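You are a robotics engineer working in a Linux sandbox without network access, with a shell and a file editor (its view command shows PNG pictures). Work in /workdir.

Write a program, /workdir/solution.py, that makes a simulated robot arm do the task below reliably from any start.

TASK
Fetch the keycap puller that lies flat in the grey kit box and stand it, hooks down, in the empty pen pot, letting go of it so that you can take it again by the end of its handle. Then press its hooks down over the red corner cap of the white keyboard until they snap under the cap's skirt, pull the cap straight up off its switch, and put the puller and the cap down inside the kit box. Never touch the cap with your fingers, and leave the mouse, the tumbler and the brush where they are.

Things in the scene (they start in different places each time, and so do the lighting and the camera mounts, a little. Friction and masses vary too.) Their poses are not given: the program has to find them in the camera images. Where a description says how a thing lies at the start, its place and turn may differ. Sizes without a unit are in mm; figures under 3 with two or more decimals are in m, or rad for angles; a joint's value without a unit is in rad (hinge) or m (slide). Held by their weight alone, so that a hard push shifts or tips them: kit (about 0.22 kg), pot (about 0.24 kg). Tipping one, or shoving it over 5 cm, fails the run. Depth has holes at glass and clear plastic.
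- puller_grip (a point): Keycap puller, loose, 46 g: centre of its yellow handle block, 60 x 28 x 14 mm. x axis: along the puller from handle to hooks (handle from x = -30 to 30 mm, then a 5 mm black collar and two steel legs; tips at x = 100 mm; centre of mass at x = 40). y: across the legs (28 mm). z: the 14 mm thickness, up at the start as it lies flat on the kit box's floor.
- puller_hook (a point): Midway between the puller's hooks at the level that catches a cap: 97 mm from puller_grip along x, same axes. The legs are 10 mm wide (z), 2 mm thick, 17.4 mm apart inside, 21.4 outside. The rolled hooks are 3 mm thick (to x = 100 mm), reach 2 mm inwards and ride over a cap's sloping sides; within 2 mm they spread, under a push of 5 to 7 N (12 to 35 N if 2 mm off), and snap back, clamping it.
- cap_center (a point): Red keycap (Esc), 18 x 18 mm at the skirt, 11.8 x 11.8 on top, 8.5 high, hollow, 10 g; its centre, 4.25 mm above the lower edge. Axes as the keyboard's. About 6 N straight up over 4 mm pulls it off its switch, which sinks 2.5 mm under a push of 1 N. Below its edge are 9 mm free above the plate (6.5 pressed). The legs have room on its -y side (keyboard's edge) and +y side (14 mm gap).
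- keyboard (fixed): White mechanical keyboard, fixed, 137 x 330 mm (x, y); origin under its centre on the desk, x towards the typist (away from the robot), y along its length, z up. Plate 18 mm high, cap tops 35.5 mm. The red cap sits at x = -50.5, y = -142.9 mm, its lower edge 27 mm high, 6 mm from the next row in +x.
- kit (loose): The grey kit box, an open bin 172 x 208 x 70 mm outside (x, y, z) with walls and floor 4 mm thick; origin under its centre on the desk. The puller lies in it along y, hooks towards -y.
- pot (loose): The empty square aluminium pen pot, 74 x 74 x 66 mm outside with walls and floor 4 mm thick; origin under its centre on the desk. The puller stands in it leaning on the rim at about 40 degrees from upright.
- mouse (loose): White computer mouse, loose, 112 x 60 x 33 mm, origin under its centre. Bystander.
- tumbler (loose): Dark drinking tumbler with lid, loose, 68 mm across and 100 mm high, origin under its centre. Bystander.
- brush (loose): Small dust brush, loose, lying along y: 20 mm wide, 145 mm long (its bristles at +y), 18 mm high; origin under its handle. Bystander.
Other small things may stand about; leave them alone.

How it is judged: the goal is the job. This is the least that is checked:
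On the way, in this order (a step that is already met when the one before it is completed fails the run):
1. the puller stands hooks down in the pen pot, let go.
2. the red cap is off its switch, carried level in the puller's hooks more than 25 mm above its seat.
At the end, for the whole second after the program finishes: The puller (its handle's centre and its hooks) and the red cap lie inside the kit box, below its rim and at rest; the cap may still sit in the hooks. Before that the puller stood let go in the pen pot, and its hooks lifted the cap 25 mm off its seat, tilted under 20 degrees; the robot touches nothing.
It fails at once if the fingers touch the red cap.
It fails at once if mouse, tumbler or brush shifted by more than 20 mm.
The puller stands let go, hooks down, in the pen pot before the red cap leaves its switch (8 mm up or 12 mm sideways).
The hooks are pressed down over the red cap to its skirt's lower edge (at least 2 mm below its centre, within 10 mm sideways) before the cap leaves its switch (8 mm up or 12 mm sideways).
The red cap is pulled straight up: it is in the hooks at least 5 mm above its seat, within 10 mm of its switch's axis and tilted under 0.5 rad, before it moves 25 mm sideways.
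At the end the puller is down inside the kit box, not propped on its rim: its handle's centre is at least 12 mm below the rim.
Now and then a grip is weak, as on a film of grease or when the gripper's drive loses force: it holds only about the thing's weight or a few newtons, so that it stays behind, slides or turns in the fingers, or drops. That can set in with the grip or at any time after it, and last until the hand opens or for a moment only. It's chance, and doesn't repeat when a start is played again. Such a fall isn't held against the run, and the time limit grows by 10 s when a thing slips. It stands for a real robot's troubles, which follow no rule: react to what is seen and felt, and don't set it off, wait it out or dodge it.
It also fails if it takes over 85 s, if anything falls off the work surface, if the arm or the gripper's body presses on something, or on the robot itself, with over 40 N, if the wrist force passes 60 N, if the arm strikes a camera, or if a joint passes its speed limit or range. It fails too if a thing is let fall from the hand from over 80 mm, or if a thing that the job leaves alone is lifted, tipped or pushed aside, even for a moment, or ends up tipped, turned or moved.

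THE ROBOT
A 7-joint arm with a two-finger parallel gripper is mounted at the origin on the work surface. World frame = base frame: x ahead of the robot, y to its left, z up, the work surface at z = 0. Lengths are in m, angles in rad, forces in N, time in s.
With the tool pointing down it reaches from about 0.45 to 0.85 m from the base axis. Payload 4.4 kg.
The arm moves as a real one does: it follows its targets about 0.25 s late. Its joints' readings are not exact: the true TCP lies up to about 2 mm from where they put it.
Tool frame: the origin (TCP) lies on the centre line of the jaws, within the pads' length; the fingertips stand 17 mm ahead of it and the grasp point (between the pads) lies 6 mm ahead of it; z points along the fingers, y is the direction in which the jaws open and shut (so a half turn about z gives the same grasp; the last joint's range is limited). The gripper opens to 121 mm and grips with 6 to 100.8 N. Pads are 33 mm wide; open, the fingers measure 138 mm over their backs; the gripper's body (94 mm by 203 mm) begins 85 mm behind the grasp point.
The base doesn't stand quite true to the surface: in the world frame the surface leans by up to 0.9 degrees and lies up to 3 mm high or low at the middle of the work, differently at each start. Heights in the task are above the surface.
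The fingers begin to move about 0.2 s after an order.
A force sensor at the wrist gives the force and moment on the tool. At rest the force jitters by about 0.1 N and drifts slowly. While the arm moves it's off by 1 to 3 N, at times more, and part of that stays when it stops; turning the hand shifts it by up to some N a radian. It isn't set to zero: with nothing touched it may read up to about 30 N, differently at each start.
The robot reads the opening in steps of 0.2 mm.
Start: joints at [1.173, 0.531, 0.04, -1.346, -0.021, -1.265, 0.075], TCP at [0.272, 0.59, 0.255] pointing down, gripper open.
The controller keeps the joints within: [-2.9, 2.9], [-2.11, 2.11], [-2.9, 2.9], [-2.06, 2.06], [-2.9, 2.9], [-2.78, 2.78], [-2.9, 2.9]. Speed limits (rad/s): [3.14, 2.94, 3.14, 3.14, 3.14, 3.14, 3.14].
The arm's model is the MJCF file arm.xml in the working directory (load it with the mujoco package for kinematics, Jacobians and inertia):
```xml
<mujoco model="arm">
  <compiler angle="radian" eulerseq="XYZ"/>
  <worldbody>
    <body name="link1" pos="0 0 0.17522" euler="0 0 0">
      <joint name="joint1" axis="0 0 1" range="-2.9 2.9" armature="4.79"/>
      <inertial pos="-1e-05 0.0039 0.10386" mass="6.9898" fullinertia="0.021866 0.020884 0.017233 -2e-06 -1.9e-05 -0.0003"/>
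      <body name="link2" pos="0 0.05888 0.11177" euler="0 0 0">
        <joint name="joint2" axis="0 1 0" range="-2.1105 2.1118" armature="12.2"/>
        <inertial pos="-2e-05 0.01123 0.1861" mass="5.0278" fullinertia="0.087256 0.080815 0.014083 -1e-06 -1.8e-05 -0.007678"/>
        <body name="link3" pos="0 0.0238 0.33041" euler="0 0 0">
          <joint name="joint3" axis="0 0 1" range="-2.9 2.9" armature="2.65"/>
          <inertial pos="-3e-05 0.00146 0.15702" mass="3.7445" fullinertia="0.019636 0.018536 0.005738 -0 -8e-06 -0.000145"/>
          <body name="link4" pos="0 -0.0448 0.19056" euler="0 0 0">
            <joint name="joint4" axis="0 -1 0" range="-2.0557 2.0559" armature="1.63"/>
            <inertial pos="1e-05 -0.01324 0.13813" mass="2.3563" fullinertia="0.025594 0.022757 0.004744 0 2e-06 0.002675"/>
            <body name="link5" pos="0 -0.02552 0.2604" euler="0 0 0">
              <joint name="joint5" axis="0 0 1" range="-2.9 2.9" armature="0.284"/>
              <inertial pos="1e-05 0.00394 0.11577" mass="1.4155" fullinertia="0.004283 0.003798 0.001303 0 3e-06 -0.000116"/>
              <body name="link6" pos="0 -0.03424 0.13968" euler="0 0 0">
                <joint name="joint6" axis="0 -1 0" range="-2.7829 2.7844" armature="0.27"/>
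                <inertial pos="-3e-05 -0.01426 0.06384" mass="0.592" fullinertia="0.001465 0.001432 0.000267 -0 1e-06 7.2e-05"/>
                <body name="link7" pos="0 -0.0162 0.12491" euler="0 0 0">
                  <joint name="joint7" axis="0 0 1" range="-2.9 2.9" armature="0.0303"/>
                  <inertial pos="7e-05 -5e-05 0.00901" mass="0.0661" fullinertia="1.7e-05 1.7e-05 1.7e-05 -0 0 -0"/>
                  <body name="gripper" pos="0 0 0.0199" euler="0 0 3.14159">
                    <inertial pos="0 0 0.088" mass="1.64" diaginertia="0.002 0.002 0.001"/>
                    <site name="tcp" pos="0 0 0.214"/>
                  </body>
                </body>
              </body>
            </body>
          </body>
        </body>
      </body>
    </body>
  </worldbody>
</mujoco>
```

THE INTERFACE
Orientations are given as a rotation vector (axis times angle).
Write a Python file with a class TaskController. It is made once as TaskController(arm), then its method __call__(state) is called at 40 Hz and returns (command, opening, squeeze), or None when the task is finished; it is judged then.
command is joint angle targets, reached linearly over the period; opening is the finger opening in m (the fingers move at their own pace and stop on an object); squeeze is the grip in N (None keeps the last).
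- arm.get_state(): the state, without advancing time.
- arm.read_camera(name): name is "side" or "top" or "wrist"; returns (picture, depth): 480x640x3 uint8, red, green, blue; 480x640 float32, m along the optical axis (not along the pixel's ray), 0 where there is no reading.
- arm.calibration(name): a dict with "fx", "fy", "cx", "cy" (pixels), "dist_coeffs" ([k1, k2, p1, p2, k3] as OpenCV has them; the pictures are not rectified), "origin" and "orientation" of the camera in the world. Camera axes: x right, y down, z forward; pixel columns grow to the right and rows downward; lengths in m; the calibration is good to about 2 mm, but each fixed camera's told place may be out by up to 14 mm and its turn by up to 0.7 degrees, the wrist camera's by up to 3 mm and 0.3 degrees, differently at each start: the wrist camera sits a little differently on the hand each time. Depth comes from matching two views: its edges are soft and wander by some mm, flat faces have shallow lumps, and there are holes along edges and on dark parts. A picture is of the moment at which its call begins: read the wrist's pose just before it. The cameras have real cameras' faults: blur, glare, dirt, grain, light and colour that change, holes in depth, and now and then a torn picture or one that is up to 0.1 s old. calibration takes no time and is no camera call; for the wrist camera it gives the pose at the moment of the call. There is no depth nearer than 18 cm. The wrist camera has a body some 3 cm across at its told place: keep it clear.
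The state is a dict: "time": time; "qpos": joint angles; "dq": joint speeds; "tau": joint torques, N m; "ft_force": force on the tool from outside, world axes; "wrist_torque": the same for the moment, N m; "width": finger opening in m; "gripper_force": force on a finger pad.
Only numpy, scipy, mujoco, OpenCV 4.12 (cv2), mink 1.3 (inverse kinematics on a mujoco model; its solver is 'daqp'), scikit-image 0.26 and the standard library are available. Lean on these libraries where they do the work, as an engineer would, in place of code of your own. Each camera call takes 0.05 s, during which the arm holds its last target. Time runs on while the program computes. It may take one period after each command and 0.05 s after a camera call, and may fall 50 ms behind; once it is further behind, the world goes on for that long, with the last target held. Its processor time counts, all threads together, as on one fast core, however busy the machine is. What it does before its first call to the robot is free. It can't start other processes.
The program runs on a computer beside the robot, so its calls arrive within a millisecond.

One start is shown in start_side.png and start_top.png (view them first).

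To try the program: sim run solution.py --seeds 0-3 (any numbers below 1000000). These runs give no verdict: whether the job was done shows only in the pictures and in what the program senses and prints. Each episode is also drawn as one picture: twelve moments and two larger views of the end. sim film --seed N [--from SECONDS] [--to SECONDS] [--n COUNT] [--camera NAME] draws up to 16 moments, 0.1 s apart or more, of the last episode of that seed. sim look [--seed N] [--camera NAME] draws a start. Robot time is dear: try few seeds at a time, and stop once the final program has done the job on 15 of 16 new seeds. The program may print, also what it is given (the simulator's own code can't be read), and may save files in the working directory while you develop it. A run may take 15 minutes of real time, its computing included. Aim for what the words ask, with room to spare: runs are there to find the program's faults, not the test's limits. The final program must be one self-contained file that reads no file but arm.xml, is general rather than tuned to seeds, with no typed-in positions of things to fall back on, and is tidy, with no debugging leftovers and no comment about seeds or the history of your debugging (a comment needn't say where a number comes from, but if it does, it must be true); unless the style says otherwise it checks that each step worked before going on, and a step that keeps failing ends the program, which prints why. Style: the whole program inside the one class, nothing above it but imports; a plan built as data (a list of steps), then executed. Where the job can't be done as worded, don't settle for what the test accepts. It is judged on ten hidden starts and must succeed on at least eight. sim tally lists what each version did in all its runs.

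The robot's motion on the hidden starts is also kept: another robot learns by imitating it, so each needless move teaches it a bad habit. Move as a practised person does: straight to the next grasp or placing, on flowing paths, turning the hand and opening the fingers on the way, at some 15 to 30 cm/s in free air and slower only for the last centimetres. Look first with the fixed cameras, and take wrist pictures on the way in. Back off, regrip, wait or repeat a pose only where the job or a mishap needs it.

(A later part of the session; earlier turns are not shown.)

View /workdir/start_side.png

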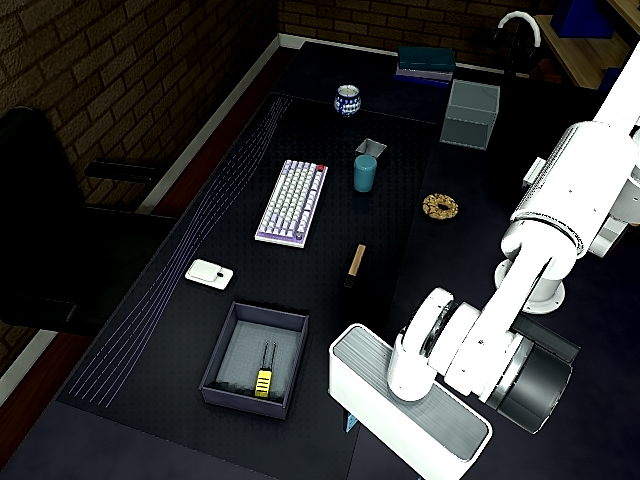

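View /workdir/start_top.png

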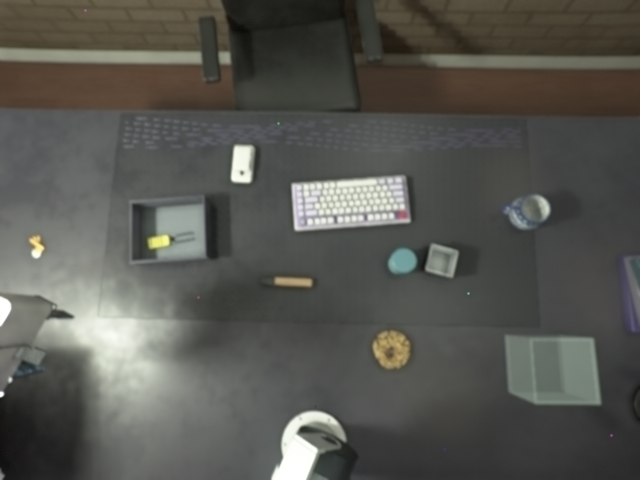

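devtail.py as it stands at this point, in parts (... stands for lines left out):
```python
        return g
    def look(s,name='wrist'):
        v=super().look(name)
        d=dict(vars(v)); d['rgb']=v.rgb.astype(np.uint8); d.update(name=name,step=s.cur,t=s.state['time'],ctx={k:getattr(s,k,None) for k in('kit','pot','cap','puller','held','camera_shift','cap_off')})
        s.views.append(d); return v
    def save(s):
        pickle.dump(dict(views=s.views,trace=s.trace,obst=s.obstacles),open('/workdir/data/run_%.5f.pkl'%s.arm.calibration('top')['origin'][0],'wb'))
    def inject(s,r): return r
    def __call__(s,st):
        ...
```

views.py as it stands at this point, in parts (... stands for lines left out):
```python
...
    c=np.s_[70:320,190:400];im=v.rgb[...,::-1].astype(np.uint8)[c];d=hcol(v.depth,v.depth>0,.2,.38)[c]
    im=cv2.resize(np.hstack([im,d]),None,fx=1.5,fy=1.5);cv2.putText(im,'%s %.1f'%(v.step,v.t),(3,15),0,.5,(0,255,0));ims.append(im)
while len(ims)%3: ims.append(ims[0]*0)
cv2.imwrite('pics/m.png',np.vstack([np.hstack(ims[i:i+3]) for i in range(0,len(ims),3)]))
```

```bash
cd /workdir; python - <<'E'
from ed import *
s=open('solution.py').read()
a=s.index('    def execute(self):');b=s.index('    # ---------------------------------------------------------------- kinematics')
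s=s[:a]+'''    def execute(self):
        """Works through the plan; a fault replaces what is left of it with a recovery plan."""
        self.joints = np.array(self.state["qpos"])
        self.opening, self.squeeze = self.state["width"], None
        self.halt()
        steps, faults = list(self.PLAN), Counter()
        while steps:
            step = steps.pop(0)
            try:
                for _ in getattr(self, step)():
                    yield
                    if self.held is not None and self.state["width"] < self.EMPTY:
                        self.puller, self.held = self.hand() @ self.held, None
                        raise self.Fault("the puller has left the fingers", "lost")
            except self.Fault as fault:
                faults[step] += 1
                if fault.situation is None or faults[step] >= self.TRIES:
                    print(f"Giving up at '{step}': {fault}.")
                    return
                steps = list(self.RECOVERY[fault.situation])
                if self.cap_off:
                    steps = [name for name in steps if name not in self.NEEDLESS_WITH_CAP[fault.situation == "in pot"]]
                print(f"{self.state['time']:.1f} s, '{step}': {fault}; going on with '{steps[0]}'.")
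        print("Done: the puller and the cap lie in the kit box.")

    # ---------------------------------------------------------------- steps

    def survey(self):
        """Finds everything roughly with the fixed cameras."""
        top = self.look("top")
        heights = self.map_desk(top)
        keyboard = self.match_box(heights, self.KEYBOARD, hollow=False)
        self.kit = self.match_box(heights, self.KIT, hollow=True)
        self.pot = self.match_box(heights, self.POT, hollow=True)
        if any(pose is None for pose in (keyboard, self.kit, self.pot)):
            raise self.Fault("the keyboard, the kit box or the pot is not to be seen", "unseen")
        self.cap = keyboard @ self.frame(self.CAP_TOP)
        self.puller = self.spot_handle(top, self.kit[:3, 3], 0.12)
        if self.puller is None:
            self.puller = self.spot_handle(self.look("side"), self.kit[:3, 3], 0.12)
        if self.puller is None:
            self.puller = self.kit
            raise self.Fault("the fixed cameras show no puller in the kit box", "lost")
        yield

    def fetch(self):
        """Takes the lying puller across its handle."""
        self.opening = 0.06
        grasp = self.choose(self.flat_grasps())[0]
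        yield from self.glide(self.raised(grasp, 0.12) @ self.frame([-0.035, 0, 0]))
        yield from self.settle()
        view = self.locate_puller("lying")
        if self.inside(self.kit, self.KIT, self.puller[:3, 3]):
            kit = self.fit_bin(view, self.kit, self.KIT)
            self.kit = self.kit if kit is None else kit
        rough, grasp = grasp, self.choose(self.flat_grasps(), self.clutter(view))[0]
        self.opening = self.AJAR
        if rough[:3, 0] @ grasp[:3, 0] < 0.9:
            yield from self.glide(self.raised(grasp, 0.11))
        yield from self.glide(self.raised(grasp, 0.07) @ self.frame([-0.008, 0, 0]), self.NEAR)
        yield from self.glide(self.raised(grasp, 0.014), self.NEAR)
        if (yield from self.feel([grasp], self.CREEP, 6.0)):
            yield from self.glide(self.raised(self.hand(), 0.002), self.CREEP)
        yield from self.grip(45)
        yield from self.glide(self.raised(grasp, 0.09))

    def stand(self):
        """Leans the puller in the pot, hooks down, and lets go."""
        over = self.choose(self.pot_placings())[0]
        yield from self.carry(over)
        yield from self.settle()
        view = self.check_hold()
        pot = self.fit_bin(view, self.pot, self.POT)
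        if pot is None:
            raise self.Fault("the wrist camera shows no pot", "held askew")
        self.pot = pot
        side = max(self.pot_sides(), key=lambda pose: pose[:3, 0] @ over[:3, 0])
        axis = (view.hand @ self.held)[:3, 0]
        lean = np.arctan2(axis @ side[:3, 0], -axis[2])
        if lean > 0.8 * self.LEAN:
            places = [self.leaning(side, self.LEAN, 0.002)]
        else:  # it has swung down in the fingers: set its tips down first, then lean it over
            places = [self.leaning(side, angle, -0.001) for angle in np.linspace(max(lean, 0), self.LEAN, 5)]
        way_in = side[:3, :3] @ [-0.022, 0, 0.085]
        for share in (1.0, 0.15):
            yield from self.glide(self.frame(share * way_in) @ self.holding(places[0]), self.NEAR)
        for place in places:
            yield from self.feel([self.holding(place)], self.CREEP, 5.0)
        self.puller = places[-1]
        yield from self.release(self.AJAR + 0.004)

    def regrip(self):
        """Checks that the puller stands in the pot, and draws it out by the end of its handle."""
        yield from self.glide(self.end_grasp(self.puller, 0.045), self.NEAR)
        yield from self.settle()
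        self.locate_puller("in pot")
        grasp = self.end_grasp(self.puller)
        yield from self.glide(self.end_grasp(self.puller, 0.025), self.NEAR)
        yield from self.feel([grasp], 2 * self.CREEP, 6.0)
        yield from self.grip(70)
        yield from self.glide(self.frame(0.06 * self.UP - 0.03 * self.puller[:3, 0]) @ grasp, self.NEAR)

    def align(self):
        """Brings the hooks just over the cap, judging both in the same pictures until two agree."""
        yield from self.carry(self.over_cap(0.035))
        yield from self.settle(0.004)
        aims = []
        for _ in range(5):
            view = self.check_hold()
            if not self.held_by_end():
                yield from self.glide(self.raised(view.hand, 0.02), self.NEAR)
                raise self.Fault("the puller has shifted in the fingers", "held askew")
            cap = self.fit_cap(view)
            if cap is None:
                continue
            self.cap = cap
            aim = self.over_cap(0.005)
            tips = self.out_of(self.held, self.TIPS)
            if any(np.linalg.norm(self.out_of(aim, tips)[:2] - self.out_of(old, tips)[:2]) < 0.002 for old in aims):
                yield from self.glide(self.over_cap(0.004), self.CREEP)
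                return
            aims.append(aim)
            yield from self.glide(aim, 0.1)
            yield from self.settle()
        raise self.Fault("the red cap is not seen steadily", "held by end")

    def press(self):
        """Pushes the hooks down the cap's sides until they snap under its skirt."""
        resting = self.state["ft_force"][2]
        blocked = yield from self.feel([self.over_cap(-0.014)], 0.014, 12.0, within=0.0006)
        if not blocked and self.state["ft_force"][2] - resting > 1.5:
            blocked = yield from self.feel([self.over_cap(-0.016)], 0.01, 8.0, within=0.0006)
        self.check_hold()
        if self.hook_depth() < 0.0105:
            if not blocked and self.situation(self.hand() @ self.held) == "on cap":
                raise self.Fault("the puller slid up in the fingers", "on cap")
            yield from self.glide(self.raised(self.hand(), 0.025), self.CREEP)
            yield from self.settle()
            self.check_cap()

    def pull(self):
        """Draws the cap straight up off its switch."""
        start = self.pose_of(self.target)
        if not self.cap_off:
            yield from self.glide(self.raised(start, 0.013), 0.025)
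            yield from self.settle(0.002)
            self.check_cap()
        yield from self.glide(self.raised(start, 0.06), self.NEAR)

    def stow(self):
        """Sets the hooks on the kit's floor, lowers the handle in an eased grip, and lets go."""
        yield from self.carry(self.choose(self.kit_placings())[0])
        yield from self.settle(0.03)
        self.check_hold()
        over, first, *arc = self.choose(self.kit_placings())
        yield from self.glide(over, self.NEAR)
        yield from self.glide(self.raised(first, 0.012), self.NEAR)
        yield from self.glide(first, self.CREEP)
        self.squeeze = 6
        yield from self.feel(arc, 0.08, 10.0)
        self.puller = self.frame(self.hand()[:3, 3], self.target[3])
        yield from self.release(self.AJAR)
        yield from self.glide(self.raised(self.hand(), 0.07), self.NEAR)
        yield from self.glide(self.raised(arc[-1], 0.12) @ self.frame([-0.025, 0, 0]), self.NEAR)

    def inspect(self):
        """Checks that the puller and the cap lie in the kit box."""
        yield from self.settle(0.003)
        view = self.locate_puller("lying")
        if not self.stowed():
            raise self.Fault("the puller is not down in the kit box", "lying")
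        views = chain([view], map(self.look, ("wrist", "side", "top")))
        if not any(self.inside(self.kit, self.KIT, place) for seen in views for place, _, _ in self.red_patches(seen)):
            raise self.Fault("the cap is not to be seen in the kit box")

    def search(self):
        """Finds a puller that was dropped or left behind, and takes up the job from there."""
        self.opening, self.held = 0.06, None
        yield from self.glide(self.raised(self.pose_of(self.target), max(0.17 - self.target[2], 0.02)))
        yield from self.settle()
        view = self.look()
        if not self.find_puller(view):
            views = chain([view], map(self.look, ("side", "top")))
            spots = [self.spot_handle(seen, self.puller[:3, 3], 0.35) for seen in views]
            for spot in [pose for pose in spots if pose is not None][:1] + [self.puller, self.kit, self.pot]:
                above = self.pose_of([*spot[:2, 3], 0.19, self.target[3], -0.1, 0])
                yield from self.glide(above @ self.frame([-0.05, 0, 0]))
                yield from self.settle()
                if self.find_puller(self.look()):
                    break
            else:
                raise self.Fault("the puller is nowhere to be seen", "lost")
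        situation = "stowed" if self.cap_off and self.stowed() else self.situation(self.puller)
        raise self.Fault(f"the puller is found {situation}", situation)

    def retake(self):
        """Takes a fresh grip on the puller while it stands on the cap."""
        if self.held is None:
            yield from self.glide(self.end_grasp(self.puller, 0.04), self.NEAR)
        else:
            self.puller = self.hand() @ self.held
            yield from self.release(self.state["width"] + 0.008)
        if self.end_grasp(self.puller)[2, 3] < self.target[2] - 0.003:
            yield from self.feel([self.end_grasp(self.puller)], self.CREEP, 6.0)
        yield from self.grip(70)
        self.check_hold()

    # ---------------------------------------------------------------- checks

    def locate_puller(self, expected):
        """Measures the free puller, which should be in the expected situation. Returns the view."""
        for _ in range(3):
            view = self.look()
            if self.find_puller(view):
                found = self.situation(self.puller)
                if found != expected:
                    raise self.Fault(f"the puller is {found}, not {expected}", "lost")
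                return view
        raise self.Fault("the puller is not where it was expected", "lost")

    def check_hold(self):
        """Measures how the puller sits in the fingers. Returns the view."""
        for _ in range(3):
            view = self.look()
            held = self.fit_hold(view)
            if held is not None:
                self.held, self.jaw_offset = held, held[1, 3]
                return view
        print("The puller is hard to make out in the fingers; going by how it sat before.")
        return view

    def check_cap(self):
        """Confirms that the cap has come up with the hooks."""
        for _ in range(3):
            view = self.check_hold()
            tips = self.out_of(view.hand @ self.held, self.TIPS)
            for place, _, _ in self.red_patches(view):
                if place[2] > self.cap[2, 3] + 0.003 and np.linalg.norm(place - tips) < 0.022:
                    self.cap_off = True
                    return
                if np.linalg.norm(place - self.cap[:3, 3]) < 0.008:
                    if self.hook_depth() > 0.007:
                        raise self.Fault("the fingers slid up the handle", "on cap")
                    raise self.Fault("the hooks did not catch the cap", "held by end")
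        raise self.Fault("the cap is neither in the hooks nor on its switch")

    def situation(self, puller):
        tips = self.out_of(puller, self.TIPS)
        if puller[2, 0] < -0.4 and self.inside(self.pot, self.POT + 0.02, tips):
            return "in pot"
        if puller[2, 0] < -0.9 and np.all(np.abs(self.into(self.cap, tips) + 0.011 * self.UP) < 0.01):
            return "on cap"
        return "lying"

    def held_by_end(self):
        angle = np.degrees(np.arctan2(self.held[0, 0], self.held[2, 0]))
        along, _, across = self.into(self.held, self.GRASP_POINT)
        return 5 < angle < 35 and -0.026 < along < 0.02 and abs(across) < 0.01

    def hook_depth(self):
        return self.cap[2, 3] - self.out_of(self.hand() @ self.held, self.TIPS)[2]

    def stowed(self):
        ends = self.puller[:3, 3], self.out_of(self.puller, self.TIPS)
        return all(self.inside(self.kit, self.KIT * [1, 1, 0.65], end) for end in ends)

    def inside(self, pose, size, point):
        x, y, z = self.into(pose, point)
        return abs(x) < size[0] / 2 and abs(y) < size[1] / 2 and z < size[2]

    # ---------------------------------------------------------------- grasps and placings

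    def grasp_on(self, puller, along, angle):
        """Hand pose with the grasp point on the puller's axis and the fingers at an angle to it."""
        return (puller @ self.pose_of([along, self.jaw_offset, 0, 0, angle - np.pi / 2, 0])
                @ self.frame(-self.GRASP_POINT))

    def end_grasp(self, puller, back=0.0):
        """The fingers stand at a slant to the puller, which shows its hooks to the wrist camera."""
        return self.grasp_on(puller, -0.015 - back, np.radians(20))

    def flat_grasps(self):
        """Grasps of the lying puller. Tilting the fingers towards the hooks spares tilt at the pot."""
        for (rank, tilt), back in product(enumerate(np.radians([20, 12, 4, -3, -10])), (0, 0.015)):
            grasp = self.grasp_on(self.puller, -0.002 * (rank + 1) - back, np.pi / 2 - tilt)
            pad_corner = 0.011 * np.cos(tilt) + 0.0165 * abs(np.sin(tilt))
            grasp = self.frame((pad_corner - 0.0035) * self.puller[:3, 2]) @ grasp
            yield 0.5 * rank + 100 * back + 5 * (1 + grasp[2, 2]), [grasp]

    def holding(self, puller):
        """Hand pose that puts the held puller at a pose."""
        return puller @ np.linalg.inv(self.held)

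    def pot_sides(self):
        return [self.pot @ self.frame(yaw=k * np.pi / 2) for k in range(4)]

    def leaning(self, side, lean, gap=0.0):
        """The puller's pose with its tips near the pot's +x wall, a gap above the floor."""
        tips = [0.0245, 0, self.WALL + 0.005 * np.sin(lean) + gap]
        return side @ self.frame(tips, pitch=np.pi / 2 - lean) @ self.frame(-self.TIPS)

    def pot_placings(self):
        """For each wall the puller could lean on: the poses to look from, let go at and regrip at."""
        for side in self.pot_sides():
            puller = self.leaning(side, self.LEAN)
            yaw, pitch = self.coords_of(self.holding(puller))[3:5]
            over = side @ self.pose_of([-0.045, 0.02, 0.21, 0, min(pitch, 0.2), 0])
            turning = abs(yaw - self.target[3]) + abs(yaw - self.yaw_of(self.cap))
            yield 0.3 * turning, [over, self.holding(puller), self.end_grasp(puller, 0.045), self.end_grasp(puller)]

    def over_cap(self, height):
        """Hand pose that holds the puller upright with its tips at a height over the cap's top."""
        return self.holding(self.cap @ self.frame(height * self.UP, -self.roll, np.pi / 2) @ self.frame(-self.TIPS))

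    def kit_placings(self):
        """For each way along the kit: a pose over it, then an arc that lowers the hand about the tips."""
        for pitch in (-0.3, -0.45, -0.6):
            ahead, _, up = self.out_of(self.pose_of([0, 0, 0, 0, pitch, 0]) @ self.held, self.TIPS)
            radius, slope = np.hypot(ahead, up), np.arctan2(-up, ahead)
            if slope < 1.1:
                break
        lowest = np.arcsin(0.022 / radius)
        for yaw in (-np.pi / 2, np.pi / 2):
            tips = self.kit @ self.frame(yaw=yaw) @ self.frame([0.068, 0, self.WALL + 0.004])
            arc = [tips @ self.pose_of([-radius * np.cos(angle), 0, radius * np.sin(angle), 0, tilt, 0])
                   for angle, tilt in np.linspace([max(slope, lowest), pitch], [lowest, -0.25], 6)]
            yield 0.3 * abs(self.coords_of(arc[0])[3] - self.target[3]), [self.raised(arc[0], 0.09)] + arc

    def choose(self, options, clutter=()):
        """Of (cost, hand poses) options, the poses that best keep within reach and clear of things."""
        things = np.vstack([self.obstacles(), np.reshape(clutter, (-1, 3))])
        best, least = None, np.inf
        for cost, poses in sorted(options, key=lambda option: option[0]):
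            joints = self.joints
            for pose in poses:
                if cost >= least:
                    break
                joints, miss = self.reach(joints, pose)
                cost += 300 * miss + abs(joints[2]) / len(poses) + 400 * max(0.0, 0.012 - self.clearance(pose, things))
            if cost < least:
                best, least = poses, cost
        return best

    def clearance(self, pose, things):
        points = self.into(pose, things[np.linalg.norm(things - pose[:3, 3], axis=1) < 0.4])
        return min(self.box_distance(points - centre, half).min(initial=1.0) for centre, half in self.HAND_PARTS)

    def obstacles(self):
        """Points on the tops of tall things and on the rims of the kit box and the pot."""
        corners = np.array([[-0.5, -0.5, 1], [0.5, -0.5, 1], [0.5, 0.5, 1], [-0.5, 0.5, 1]])
        rim = np.linspace(corners, np.roll(corners, 1, axis=0), 30).reshape(-1, 3)
        return np.vstack([self.tall, self.out_of(self.kit, rim * self.KIT), self.out_of(self.pot, rim * self.POT)])

    # ---------------------------------------------------------------- motion

    def glide(self, pose, speed=TRAVEL):
        """Moves the target straight to a pose. Its smoothing makes successive glides flow together."""
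        start, end = self.target, self.coords_of(pose)
        change = end - start
        seconds = max(np.linalg.norm(change[:3]) / speed, np.linalg.norm(change[3:] * [1, 1.6, 1.6]) / self.TURN)
        for self.target in np.linspace(start, end, int(seconds / self.DT) + 2)[1:]:
            yield

    def carry(self, pose):
        """Takes the puller to a pose along the lowest arch that would clear everything even if it swung down."""
        start, end = self.target, self.coords_of(pose)
        route = np.linspace(start, end, int(np.linalg.norm(end[:2] - start[:2]) / 0.025) + 2)
        things, tips = self.obstacles(), self.out_of(self.held, self.TIPS)
        for via in route[1:-1]:
            under = np.linspace(via[:2], self.out_of(self.pose_of(via), tips)[:2], 3)
            near = np.linalg.norm(things[:, None, :2] - under, axis=2).min(axis=1) < 0.05
            via[2] = things[near, 2].max(initial=self.KEYBOARD[2]) + np.linalg.norm(tips) + 0.028
        while len(route) > 1:
            route = route[1 + np.argmax((route[1:, 2] - route[0, 2]) / np.arange(1, len(route)) + 1e-9 * np.arange(1, len(route))):]
            yield from self.glide(self.pose_of(route[0]))

    def feel(self, poses, speed, limit, within=0.002):
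        """Glides through poses and settles. Stops and returns True if the hand is pushed up by over a limit."""
        free = self.state["ft_force"][2]
        for _ in chain(*(self.glide(pose, speed) for pose in poses), self.settle(within)):
            yield
            if self.state["ft_force"][2] - free > limit:
                self.halt()
                return True
        return False

    def halt(self):
        self.target = self.coords_of(self.hand())
        self.recent.extend([self.target] * len(self.window))

    def settle(self, within=0.0015):
        """Lets the arm catch up with its target."""
        for _ in range(round(1.2 / self.DT)):
            if self.gap(self.hand(), self.pose_of(self.target)) < within:
                return
            yield

    def grip(self, force):
        """Closes on the puller, which the pads square up between them."""
        self.opening, self.squeeze = 0.0, force
        for _ in range(round(1.0 / self.DT)):
            yield
            if self.state["gripper_force"] > 0.7 * force:
                break
        if not self.EMPTY < self.state["width"] < 2 * self.HANDLE[1] + 0.005:
            raise self.Fault("the fingers did not close on the handle", "lost")
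        held = np.linalg.inv(self.hand()) @ self.puller
        self.held = self.frame([held[0, 3], self.jaw_offset, held[2, 3]], 0, -np.arctan2(held[2, 0], held[0, 0]), np.pi)

    def release(self, opening):
        self.opening, self.held = opening, None
        for _ in range(round(1.0 / self.DT)):
            yield
            if self.state["width"] > opening - 0.003:
                break

'''+s[b:]
open('solution.py','w').write(s)
rep('''    PLAN = ["survey", "fetch", "stand", "regrip", "hook", "pull", "stow"]
''','''    PLAN = ["survey", "fetch", "stand", "regrip", "align", "press", "pull", "stow", "inspect"]
    RECOVERY = {  # the puller's situation after a fault: the steps that finish the job from there
        "unseen": PLAN,
        "lost": ["search"],
        "lying": PLAN[1:],
        "held askew": PLAN[2:],
        "in pot": PLAN[3:],
        "held by end": PLAN[4:],
        "on cap": ["retake"] + PLAN[5:],
    }
    RECOVERY_WITH_CAP = {  # the same once the cap is off its switch
        "lost": ["search"],
        "lying": ["fetch", "stow", "inspect"],
        "in pot": ["regrip", "stow", "inspect"],
        "on cap": ["retake", "pull", "stow", "inspect"],
        "stowed": ["inspect"],
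    }
''')
rep('''                steps = list(self.RECOVERY[fault.situation])
                if self.cap_off:
                    steps = [name for name in steps if name not in self.NEEDLESS_WITH_CAP[fault.situation == "in pot"]]
''','''                steps = list((self.RECOVERY_WITH_CAP if self.cap_off else self.RECOVERY)[fault.situation])
''')
rep('''            route = route[1 + np.argmax((route[1:, 2] - route[0, 2]) / np.arange(1, len(route)) + 1e-9 * np.arange(1, len(route))):]
''','''            climbs = (route[1:, 2] - route[0, 2]) / np.arange(1, len(route))
            route = route[1 + np.flatnonzero(climbs > climbs.max() - 0.0005)[-1]:]
''')
rep('''        """A step did not work: why, and the steps that take its place in the plan."""

        def __init__(self, why, *remedy):
            super().__init__(why)
            self.remedy = remedy
''','''        """A step did not work: why, and the situation to recover from (None if there is no way on)."""

        def __init__(self, why, situation=None):
            super().__init__(why)
            self.situation = situation
''')
rep('''    class Fault(''','''    GRASP_POINT = np.array([0.0, 0.0, 0.006])  # in the tool frame
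    AJAR, EMPTY = 0.046, 0.011  # openings: clear of the handle, and too narrow to hold it
    HAND_PARTS = [  # centres and half sizes of boxes round the fingers, the body, the camera and the wrist
        ([0, 0, -0.031], [0.017, 0.032, 0.048]),
        ([0, 0, -0.147], [0.047, 0.102, 0.068]),
        ([0.069, 0.021, -0.195], [0.02, 0.02, 0.02]),
        ([0, 0, -0.33], [0.09, 0.09, 0.11]),
    ]

    class Fault(''')
rep('''        self.camera_shift = 0.0  # correction of the wrist camera's place along the jaws' axis
''','''        self.recent = deque(maxlen=len(self.window))  # the latest targets, which the window smooths
        self.jaw_offset = 0.0  # tool y at which the wrist camera sees the middle of the jaws
        self.roll = 0.0  # a quarter turn if the puller shows a narrow face where its pose has +z
''')
rep('''told["origin"] + (name == "wrist") * self.camera_shift * hand[:3, 1]''','told["origin"]')
rep("self.obstacles = np.c_","self.tall = np.c_")
rep("np.linalg.norm((self.hand(joints) - pose)[:3] * [0.15, 0.15, 0.15, 1])","self.gap(self.hand(joints), pose)")
rep('''    @staticmethod
    def yaw_of''','''    @staticmethod
    def gap(pose, other):
        """Distance between two poses, a turn counting as it would move the puller's tips."""
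        return np.linalg.norm((pose - other)[:3] * [0.08, 0.08, 0.08, 1])

    @staticmethod
    def yaw_of''')
rep('''        def offset(place, xy):
            return (np.abs((xy - place[:2]) @ self.frame(yaw=place[2])[:2, :2]) - half).max(axis=1)
''','''        def offset(place, xy):
            """How far points lie outside the faces of the walls that are turned to the camera."""
            local = (xy - place[:2]) @ self.frame(yaw=place[2])[:2, :2]
            facing = np.sign(np.sign(local) * camera - half)
            return (np.abs(local) - half - facing * self.WALL / 2).max(axis=1)
''')
rep('''        half = (size[:2] - self.WALL) / 2
''','''        half, camera = (size[:2] - self.WALL) / 2, self.into(guess, view.pose[:3, 3])[:2]
''')
rep("np.percentile(strength[crop][inside], 75)","np.median(strength[crop][inside])")
setfn('yellow_blobs','''
    def yellow_blobs(self, view, least_area):
        red, green, blue = cv2.split(view.rgb)
        return self.blobs(np.minimum(red, green) - 1.12 * blue, 16, least_area)

    def red_patches(self, view):
        """Middle, surface points and outline of each red patch that could be the cap."""
        red, green, blue = cv2.split(view.rgb)
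        for mask, outline in self.blobs(red - np.maximum(blue, 2 * green - blue), 25, 12):
            points = self.cloud(view, mask)
            if len(points) >= 8:
                middle = np.median(points, axis=0)
                if 0.003 < np.median(np.linalg.norm(points - middle, axis=1)) < 0.014:
                    yield middle, points, outline
''')
setfn('puller_evidence','''
    def puller_evidence(self, view, near):
        """For the yellow patches nearest a place: outline, surface points, and thin things around (the legs)."""
        found = [(self.cloud(view, cv2.erode(np.uint8(mask), np.ones((3, 3))) > 0), outline)
                 for mask, outline in self.yellow_blobs(view, 200)]
        found = [(np.median(points, axis=0), points, outline) for points, outline in found
                 if len(points) > 20 and np.linalg.norm(points.std(axis=0)) < 0.027]
        depth = np.where(view.depth > 0, view.depth, 1.0)
        thin = self.cloud(view, cv2.morphologyEx(depth, cv2.MORPH_BLACKHAT, np.ones((9, 9))) > 0.005)
        for middle, points, outline in sorted(found, key=lambda item: np.linalg.norm(item[0] - near))[:2]:
            yield SimpleNamespace(middle=middle, surface=points[::len(points) // 100 + 1],
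                                  outline=self.rays(view, outline[::len(outline) // 100 + 1]),
                                  thin=thin[np.linalg.norm(thin - middle, axis=1) < 0.13])
''')
setfn('leg_distance','''
    def leg_distance(self, pose, points):
        folded = np.abs(self.into(pose, points) - [0.0675, 0, 0]) - [0, 0.0097, 0]
        return self.box_distance(folded, [0.0325, 0.0015, 0.005])
''')
rep("def fit_puller(self, view, seen, guess, freedom):","def fit_puller(self, view, seen, guess, roll, freedom):")
rep('''        """Fits the puller's shape, with a prior of the given spread on each of its six freedoms."""''','''        """Score and pose of the puller's shape fitted to the evidence, given how free each of its six axes is."""''')
rep("            return guess @ step\n","            return guess @ step @ rolled\n")
rep('''(self.HANDLE - 0.0004)
''','''(self.HANDLE - 0.0004)
        rolled = self.frame(roll=roll)
''')
rep("+ legs_seen, pose","+ legs_seen, pose @ rolled.T")
setfn('find_puller','''
    def find_puller(self, view):
        """Looks for the free puller in a wrist view, however it lies, and notes its pose. True if it is found."""
        freedom = np.array([0.01, 0.01, 0.01, 0.2, 0.2, 0.2])
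        for seen in self.puller_evidence(view, self.puller[:3, 3]):
            length, _, normal = np.linalg.svd(seen.surface - seen.middle, full_matrices=False)[2]
            normal *= np.sign(normal @ (view.pose[:3, 3] - seen.middle))
            turns = [self.puller[:3, :3]] + [np.c_[axis, np.cross(normal, axis), normal] for axis in (length, -length)]
            fits = []
            for roll, turn in product((0.0, np.pi / 2), turns):
                start = self.frame(seen.middle - self.HANDLE[1 if roll else 2] * turn[:, 2])
                start[:3, :3] = turn
                fits.append((*self.fit_puller(view, seen, start, roll, freedom), roll))
                if fits[-1][0] > self.GOOD_FIT:
                    break
            score, pose, roll = max(fits, key=lambda fit: fit[0])
            if score > self.FAIR_FIT:
                facing = self.UP + 0.4 * view.hand[:3, 0]
                quarters = round(np.arctan2(-pose[:3, 1] @ facing, pose[:3, 2] @ facing) / (np.pi / 2))
                self.puller = pose @ self.frame(roll=quarters * np.pi / 2)
                self.roll = np.pi / 2 - roll if quarters % 2 else roll
                return True
        return False

    def fit_hold(self, view):
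        """The held puller's pose in the tool frame, or None. It can slide and turn only flat between the pads."""
        freedom = np.array([0.01, 0.003, 0.01, 0.001, 0.2, 0.0005])
        guess = view.hand @ self.held
        seen = next(self.puller_evidence(view, guess[:3, 3]), None)
        if seen is None:
            return None
        fits = [self.fit_puller(view, seen, guess, self.roll, freedom)]
        if fits[0][0] < self.GOOD_FIT:
            for swing in np.radians([20, -20, -40, -60, -80]):
                swung = self.frame(2 * self.GRASP_POINT, pitch=swing) @ self.frame(-2 * self.GRASP_POINT) @ self.held
                score, pose = self.fit_puller(view, seen, view.hand @ swung, self.roll, freedom)
                fits.append((score - 0.05, pose))
        score, pose = max(fits, key=lambda fit: fit[0])
        return np.linalg.inv(view.hand) @ pose if score > self.FAIR_FIT else None

    def clutter(self, view):
        """Points on whatever rises beside the lying puller."""
        points = self.cloud(view, every=7)
        local = self.into(self.puller, points)
        beside = self.box_distance(local - [0.035, 0, 0], [0.065, 0.014, 0.014])
        below_hand = self.into(view.hand, points)[:, 2] > 0.03
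        return points[(beside > 0.004) & (beside < 0.05) & (local[:, 2] > 0) & below_hand]

    def key_rows(self, view, cap):
        """By how much the keyboard's rows are turned from a pose of the cap."""
        x, y = np.mgrid[-0.02:0.1:0.001, 0:0.16:0.003]
        pixels = self.pixels(view, self.out_of(cap, np.c_[x.ravel(), y.ravel(), np.zeros(x.size)]))
        flat = cv2.remap(view.rgb[..., 1], np.float32(pixels).reshape(*x.shape, 2), None, cv2.INTER_LINEAR,
                         borderMode=cv2.BORDER_REPLICATE)
        edges = np.gradient(flat, axis=0)

        def sharpness(yaw):
            shear = np.array([[1, 0, 0], [3 * np.tan(yaw), 1, 0]])
            return np.sum(cv2.warpAffine(edges, shear, edges.shape[::-1]).sum(axis=1) ** 2)

        return max(np.radians(np.arange(-7.9, 8, 0.2)), key=sharpness)
''')
setfn('fit_cap','''
    def fit_cap(self, view):
        """Pose of the middle of the seated cap's top in a wrist view, or None."""
        shape = np.array([[x * half, y * half, z] for half, z in ((0.0059, 0), (0.009, -0.0085))
                          for x, y in product((-1, 1), repeat=2)])

        def misfit(shift, pose, rays):
            return 1000 * self.outline_misfit(view, rays, self.out_of(pose, shape + [*shift, 0]))

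        for middle, points, outline in self.red_patches(view):
            if np.linalg.norm(middle - self.cap[:3, 3]) > 0.06:
                continue
            pose, rays = self.frame(middle, self.yaw_of(self.cap)), self.rays(view, outline[::3])
            pose = pose @ self.frame(yaw=self.key_rows(view, pose))
            for _ in range(2):
                central = np.argsort(np.linalg.norm(points[:, :2] - pose[:2, 3], axis=1))[:len(points) // 4]
                pose[2, 3] = np.median(points[central, 2])
                fit = least_squares(misfit, np.zeros(2), args=(pose, rays), loss="soft_l1")
                pose = pose @ self.frame([*fit.x, 0])
            if np.median(np.abs(fit.fun)) < 1.2:
                return pose
        return None
''')
rep('''    LEAN = np.radians(39)  # of the puller as it is let go in the pot
''','''    LEAN = np.radians(39)  # of the puller as it is let go in the pot
    FAIR_FIT, GOOD_FIT = 0.9, 1.5  # out of 2: half for the handle's outline, half for the legs
''')
rep("obst=s.obstacles","obst=s.tall",'devtail.py');rep("'camera_shift'","'jaw_offset','roll'",'devtail.py')
E
cat > fits.py <<'E'
from util import *
import sys
from itertools import product
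from solution import TaskController as C
ims=[]
for seed in sys.argv[1:]:
  L=load(seed)
  for v in L['views']:
    if v.name!='wrist': continue
    c=C(None);c.__dict__.update({k:x for k,x in v.ctx.items() if x is not None});sc=[];f=c.fit_puller
    def g(*a): r=f(*a);sc.append(round(float(r[0]),2));return r
    c.fit_puller=g;t=time.process_time();x=''
    if c.held is None: T=c.puller if not c.find_puller(v) else c.puller;x='free %s'%six(T)
    else:
        h=c.fit_hold(v);T=v.hand@(c.held if h is None else h)
        if h is not None: x='tips %s ang %.1f (was %s)'%((c.out_of(h,c.TIPS)*1e3).round(1),np.degrees(np.arctan2(h[0,0],h[2,0])),(c.out_of(c.held,c.TIPS)*1e3).round(1))
    if v.step in('hook','align'): x+=' cap %s'%six(c.fit_cap(v))
    if v.step in('pull',):
        k=c.fit_cap(v)
        if k is not None: x+=' tips in cap %s'%(c.into(k,c.out_of(T,c.TIPS))*1e3).round(1)
    if v.step in('stand','regrip'): x+=' pot %s'%six(c.fit_bin(v,c.pot,c.POT))
    print(seed,v.step,'%.1f'%v.t,sc,x,'%.2fs'%(time.process_time()-t))
    im=cv2.resize(v.rgb[90:320,210:380,::-1].astype(np.uint8),None,fx=1.4,fy=1.4);T=T@c.frame(roll=c.roll)
    P=np.r_[np.array(list(product((-1,1),(-1,1),(1,))))*c.HANDLE,[[.1,.0097,.005],[.1,-.0097,.005]]]
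    for p in c.pixels(v,c.out_of(T,P)): cv2.circle(im,tuple(np.clip((p-[210,90]+.5)*1.4,-999,999).astype(int).tolist()),1,(255,0,255),-1)
    cv2.putText(im,'%s %s %.1f'%(seed,v.step,v.t),(3,15),0,.5,(0,200,0));ims.append(im)
while len(ims)%9: ims.append(ims[0]*0)
cv2.imwrite('pics/m.png',np.vstack([np.hstack(ims[i:i+9]) for i in range(0,len(ims),9)]))
E
python fits.py 0; python tr.py 0 25.5 29.2 8
```

View /workdir/pics/m.png

```text
0 fetch 2.5 [1.83] free [498.6 275.8  18.3  86.5   2.8  -7.6] 0.03s
0 stand 8.3 [1.14, 1.14, 0.92, 0.63, 0.67, 0.63] tips [86.8 -1.3 48.5] ang 71.4 (was [91.5  0.  53. ]) pot [ 483.7 -380.2    2.    -1.4    0.     0. ] 0.11s
0 stand 10.1 [1.08, 0.93, 1.19, 1.19, 0.45, 0.99] tips [67.5 -0.8 77. ] ang 50.0 (was [91.5  0.  53. ]) pot [ 484.1 -378.     2.2   -2.4    0.     0. ] 0.13s
0 regrip 12.1 [1.54] free [ 479.8 -423.5   87.5   86.6   45.5   -6.7] pot [ 482.6 -379.6    1.2   -2.8    0.     0. ] 0.05s
0 hook 16.3 [1.41, 1.4, 1.4, 0.25, 0.25, 0.25] tips [ 35.6   0.  116.6] ang 18.5 (was [ 39.4   0.  114.3]) cap [ 515.  -174.2   38.4   -7.7    0.     0. ] 0.12s
0 hook 17.2 [1.12, 1.27, 1.27, 0.06, 0.08, 0.08] tips [ 35.7   1.5 115.1] ang 18.8 (was [ 39.4   0.  114.3]) cap [ 515.4 -173.8   38.3   -7.7    0.     0. ] 0.13s
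0 hook 17.5 [1.12, 1.27, 1.27, 0.12, 0.12, 0.12] tips [ 35.2   1.4 115.7] ang 18.5 (was [ 39.4   0.  114.3]) cap [ 515.5 -174.    38.7   -7.7    0.     0. ] 0.12s
0 hook 20.7 [1.25, 0.43, 1.36, 1.37, 0.19, 0.14] tips [ 33.6   2.1 113.9] ang 17.6 (was [ 39.4   0.  114.3]) cap [ 515.6 -173.7   38.    -7.7    0.     0. ] 0.13s
0 pull 22.5 [1.29, 1.39, 1.28, 0.09, 0.09, 0.09] tips [ 35.9   1.8 112.2] ang 19.5 (was [ 39.4   0.  114.3]) tips in cap [-4.3 -2.2 -7.2] 0.12s
0 stow 25.3 [1.36, 1.35, 1.35, 0.0, -0.01, 0.01] tips [ 36.   -0.1 114.7] ang 19.0 (was [ 39.4   0.  114.3]) 0.11s
0 stow 28.6 [1.52] tips [102.7   0.7  56.9] ang 63.4 (was [ 39.4   0.  114.3]) 0.04s
0 stow 30.4 [0.38, 0.57, 1.53] free [508.9 334.   19.6 -99.6   0.4 -12.7] 0.07s
stow 25.50 [503.3 305.8 201.9] [-0.2  0.3 27.4] F [0. 0. 0.] w 27.6 g 70
stow 25.70 [503.9 306.  195.7] [ 0.5  0.5 48.4] F [-0.6 -0.5  1.3] w 27.6 g 70
stow 25.90 [503.6 305.8 174. ] [ 0.2  0.3 51.3] F [-0.1  0.  -0.1] w 27.6 g 70
stow 26.10 [503.9 305.2 148.2] [ 0.4 -0.3 32.4] F [ 0.2 -0.6  0.8] w 27.6 g 70
stow 26.30 [503.5 305.3 127.6] [-0.  -0.3 16. ] F [ 0.1  0.1 -1. ] w 27.9 g 6
stow 26.50 [503.6 305.6 117.6] [0.1 0.  6. ] F [-0.2 -0.   0.1] w 27.9 g 6
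stow 26.70 [503.5 305.6 113.1] [0.1 0.1 1.6] F [-0.2  0.1 -0.3] w 27.9 g 6
stow 26.90 [503.6 305.7 112. ] [-1.7 -9.1  9.7] F [-0.3 -0.4 -0. ] w 27.9 g 6
stow 27.10 [504.1 307.8 109.6] [ -2.8 -15.8  16.9] F [ 0.4 -0.1  1.7] w 27.9 g 6
stow 27.30 [505.4 315.  102.6] [ -2.9 -15.9  20.6] F [0.6 0.1 1.1] w 27.9 g 6
stow 27.50 [506.3 322.1  92.7] [ -3.1 -14.9  22. ] F [0.  0.7 2.1] w 27.9 g 6
stow 27.70 [508.1 329.1  82. ] [ -2.4 -13.3  23.1] F [-0.3 -0.6  0.6] w 27.9 g 6
stow 27.90 [509.  336.9  70.8] [-2.1 -8.8 24.6] F [ 0.4 -0.8  0.7] w 27.9 g 6
stow 28.10 [510.1 342.1  59.2] [-1.5 -6.  22.6] F [0.4 0.2 1.4] w 27.9 g 6
stow 28.30 [510.9 345.5  46.9] [-0.7 -2.6 10.4] F [-0.3  0.7  1.1] w 27.9 g 6
stow 28.50 [511.2 347.2  38.9] [-0.4 -0.8  2.3] F [-0.3 -0.3  0.6] w 27.9 g 6
stow 28.75 [511.6 347.8  37.1] [ 0.  -0.3  0.6] F [-0.4 -0.5  0.8] w 27.9 g 6
stow 28.95 [511.7 348.2  36.7] [0.1 0.2 0.2] F [ 0.  -0.   0.2] w 41.3 g 0
stow 29.15 [511.6 348.2  36.6] [  0.1   0.1 -27.4] F [ 0.  -0.3  0.1] w 46.0 g 0
```

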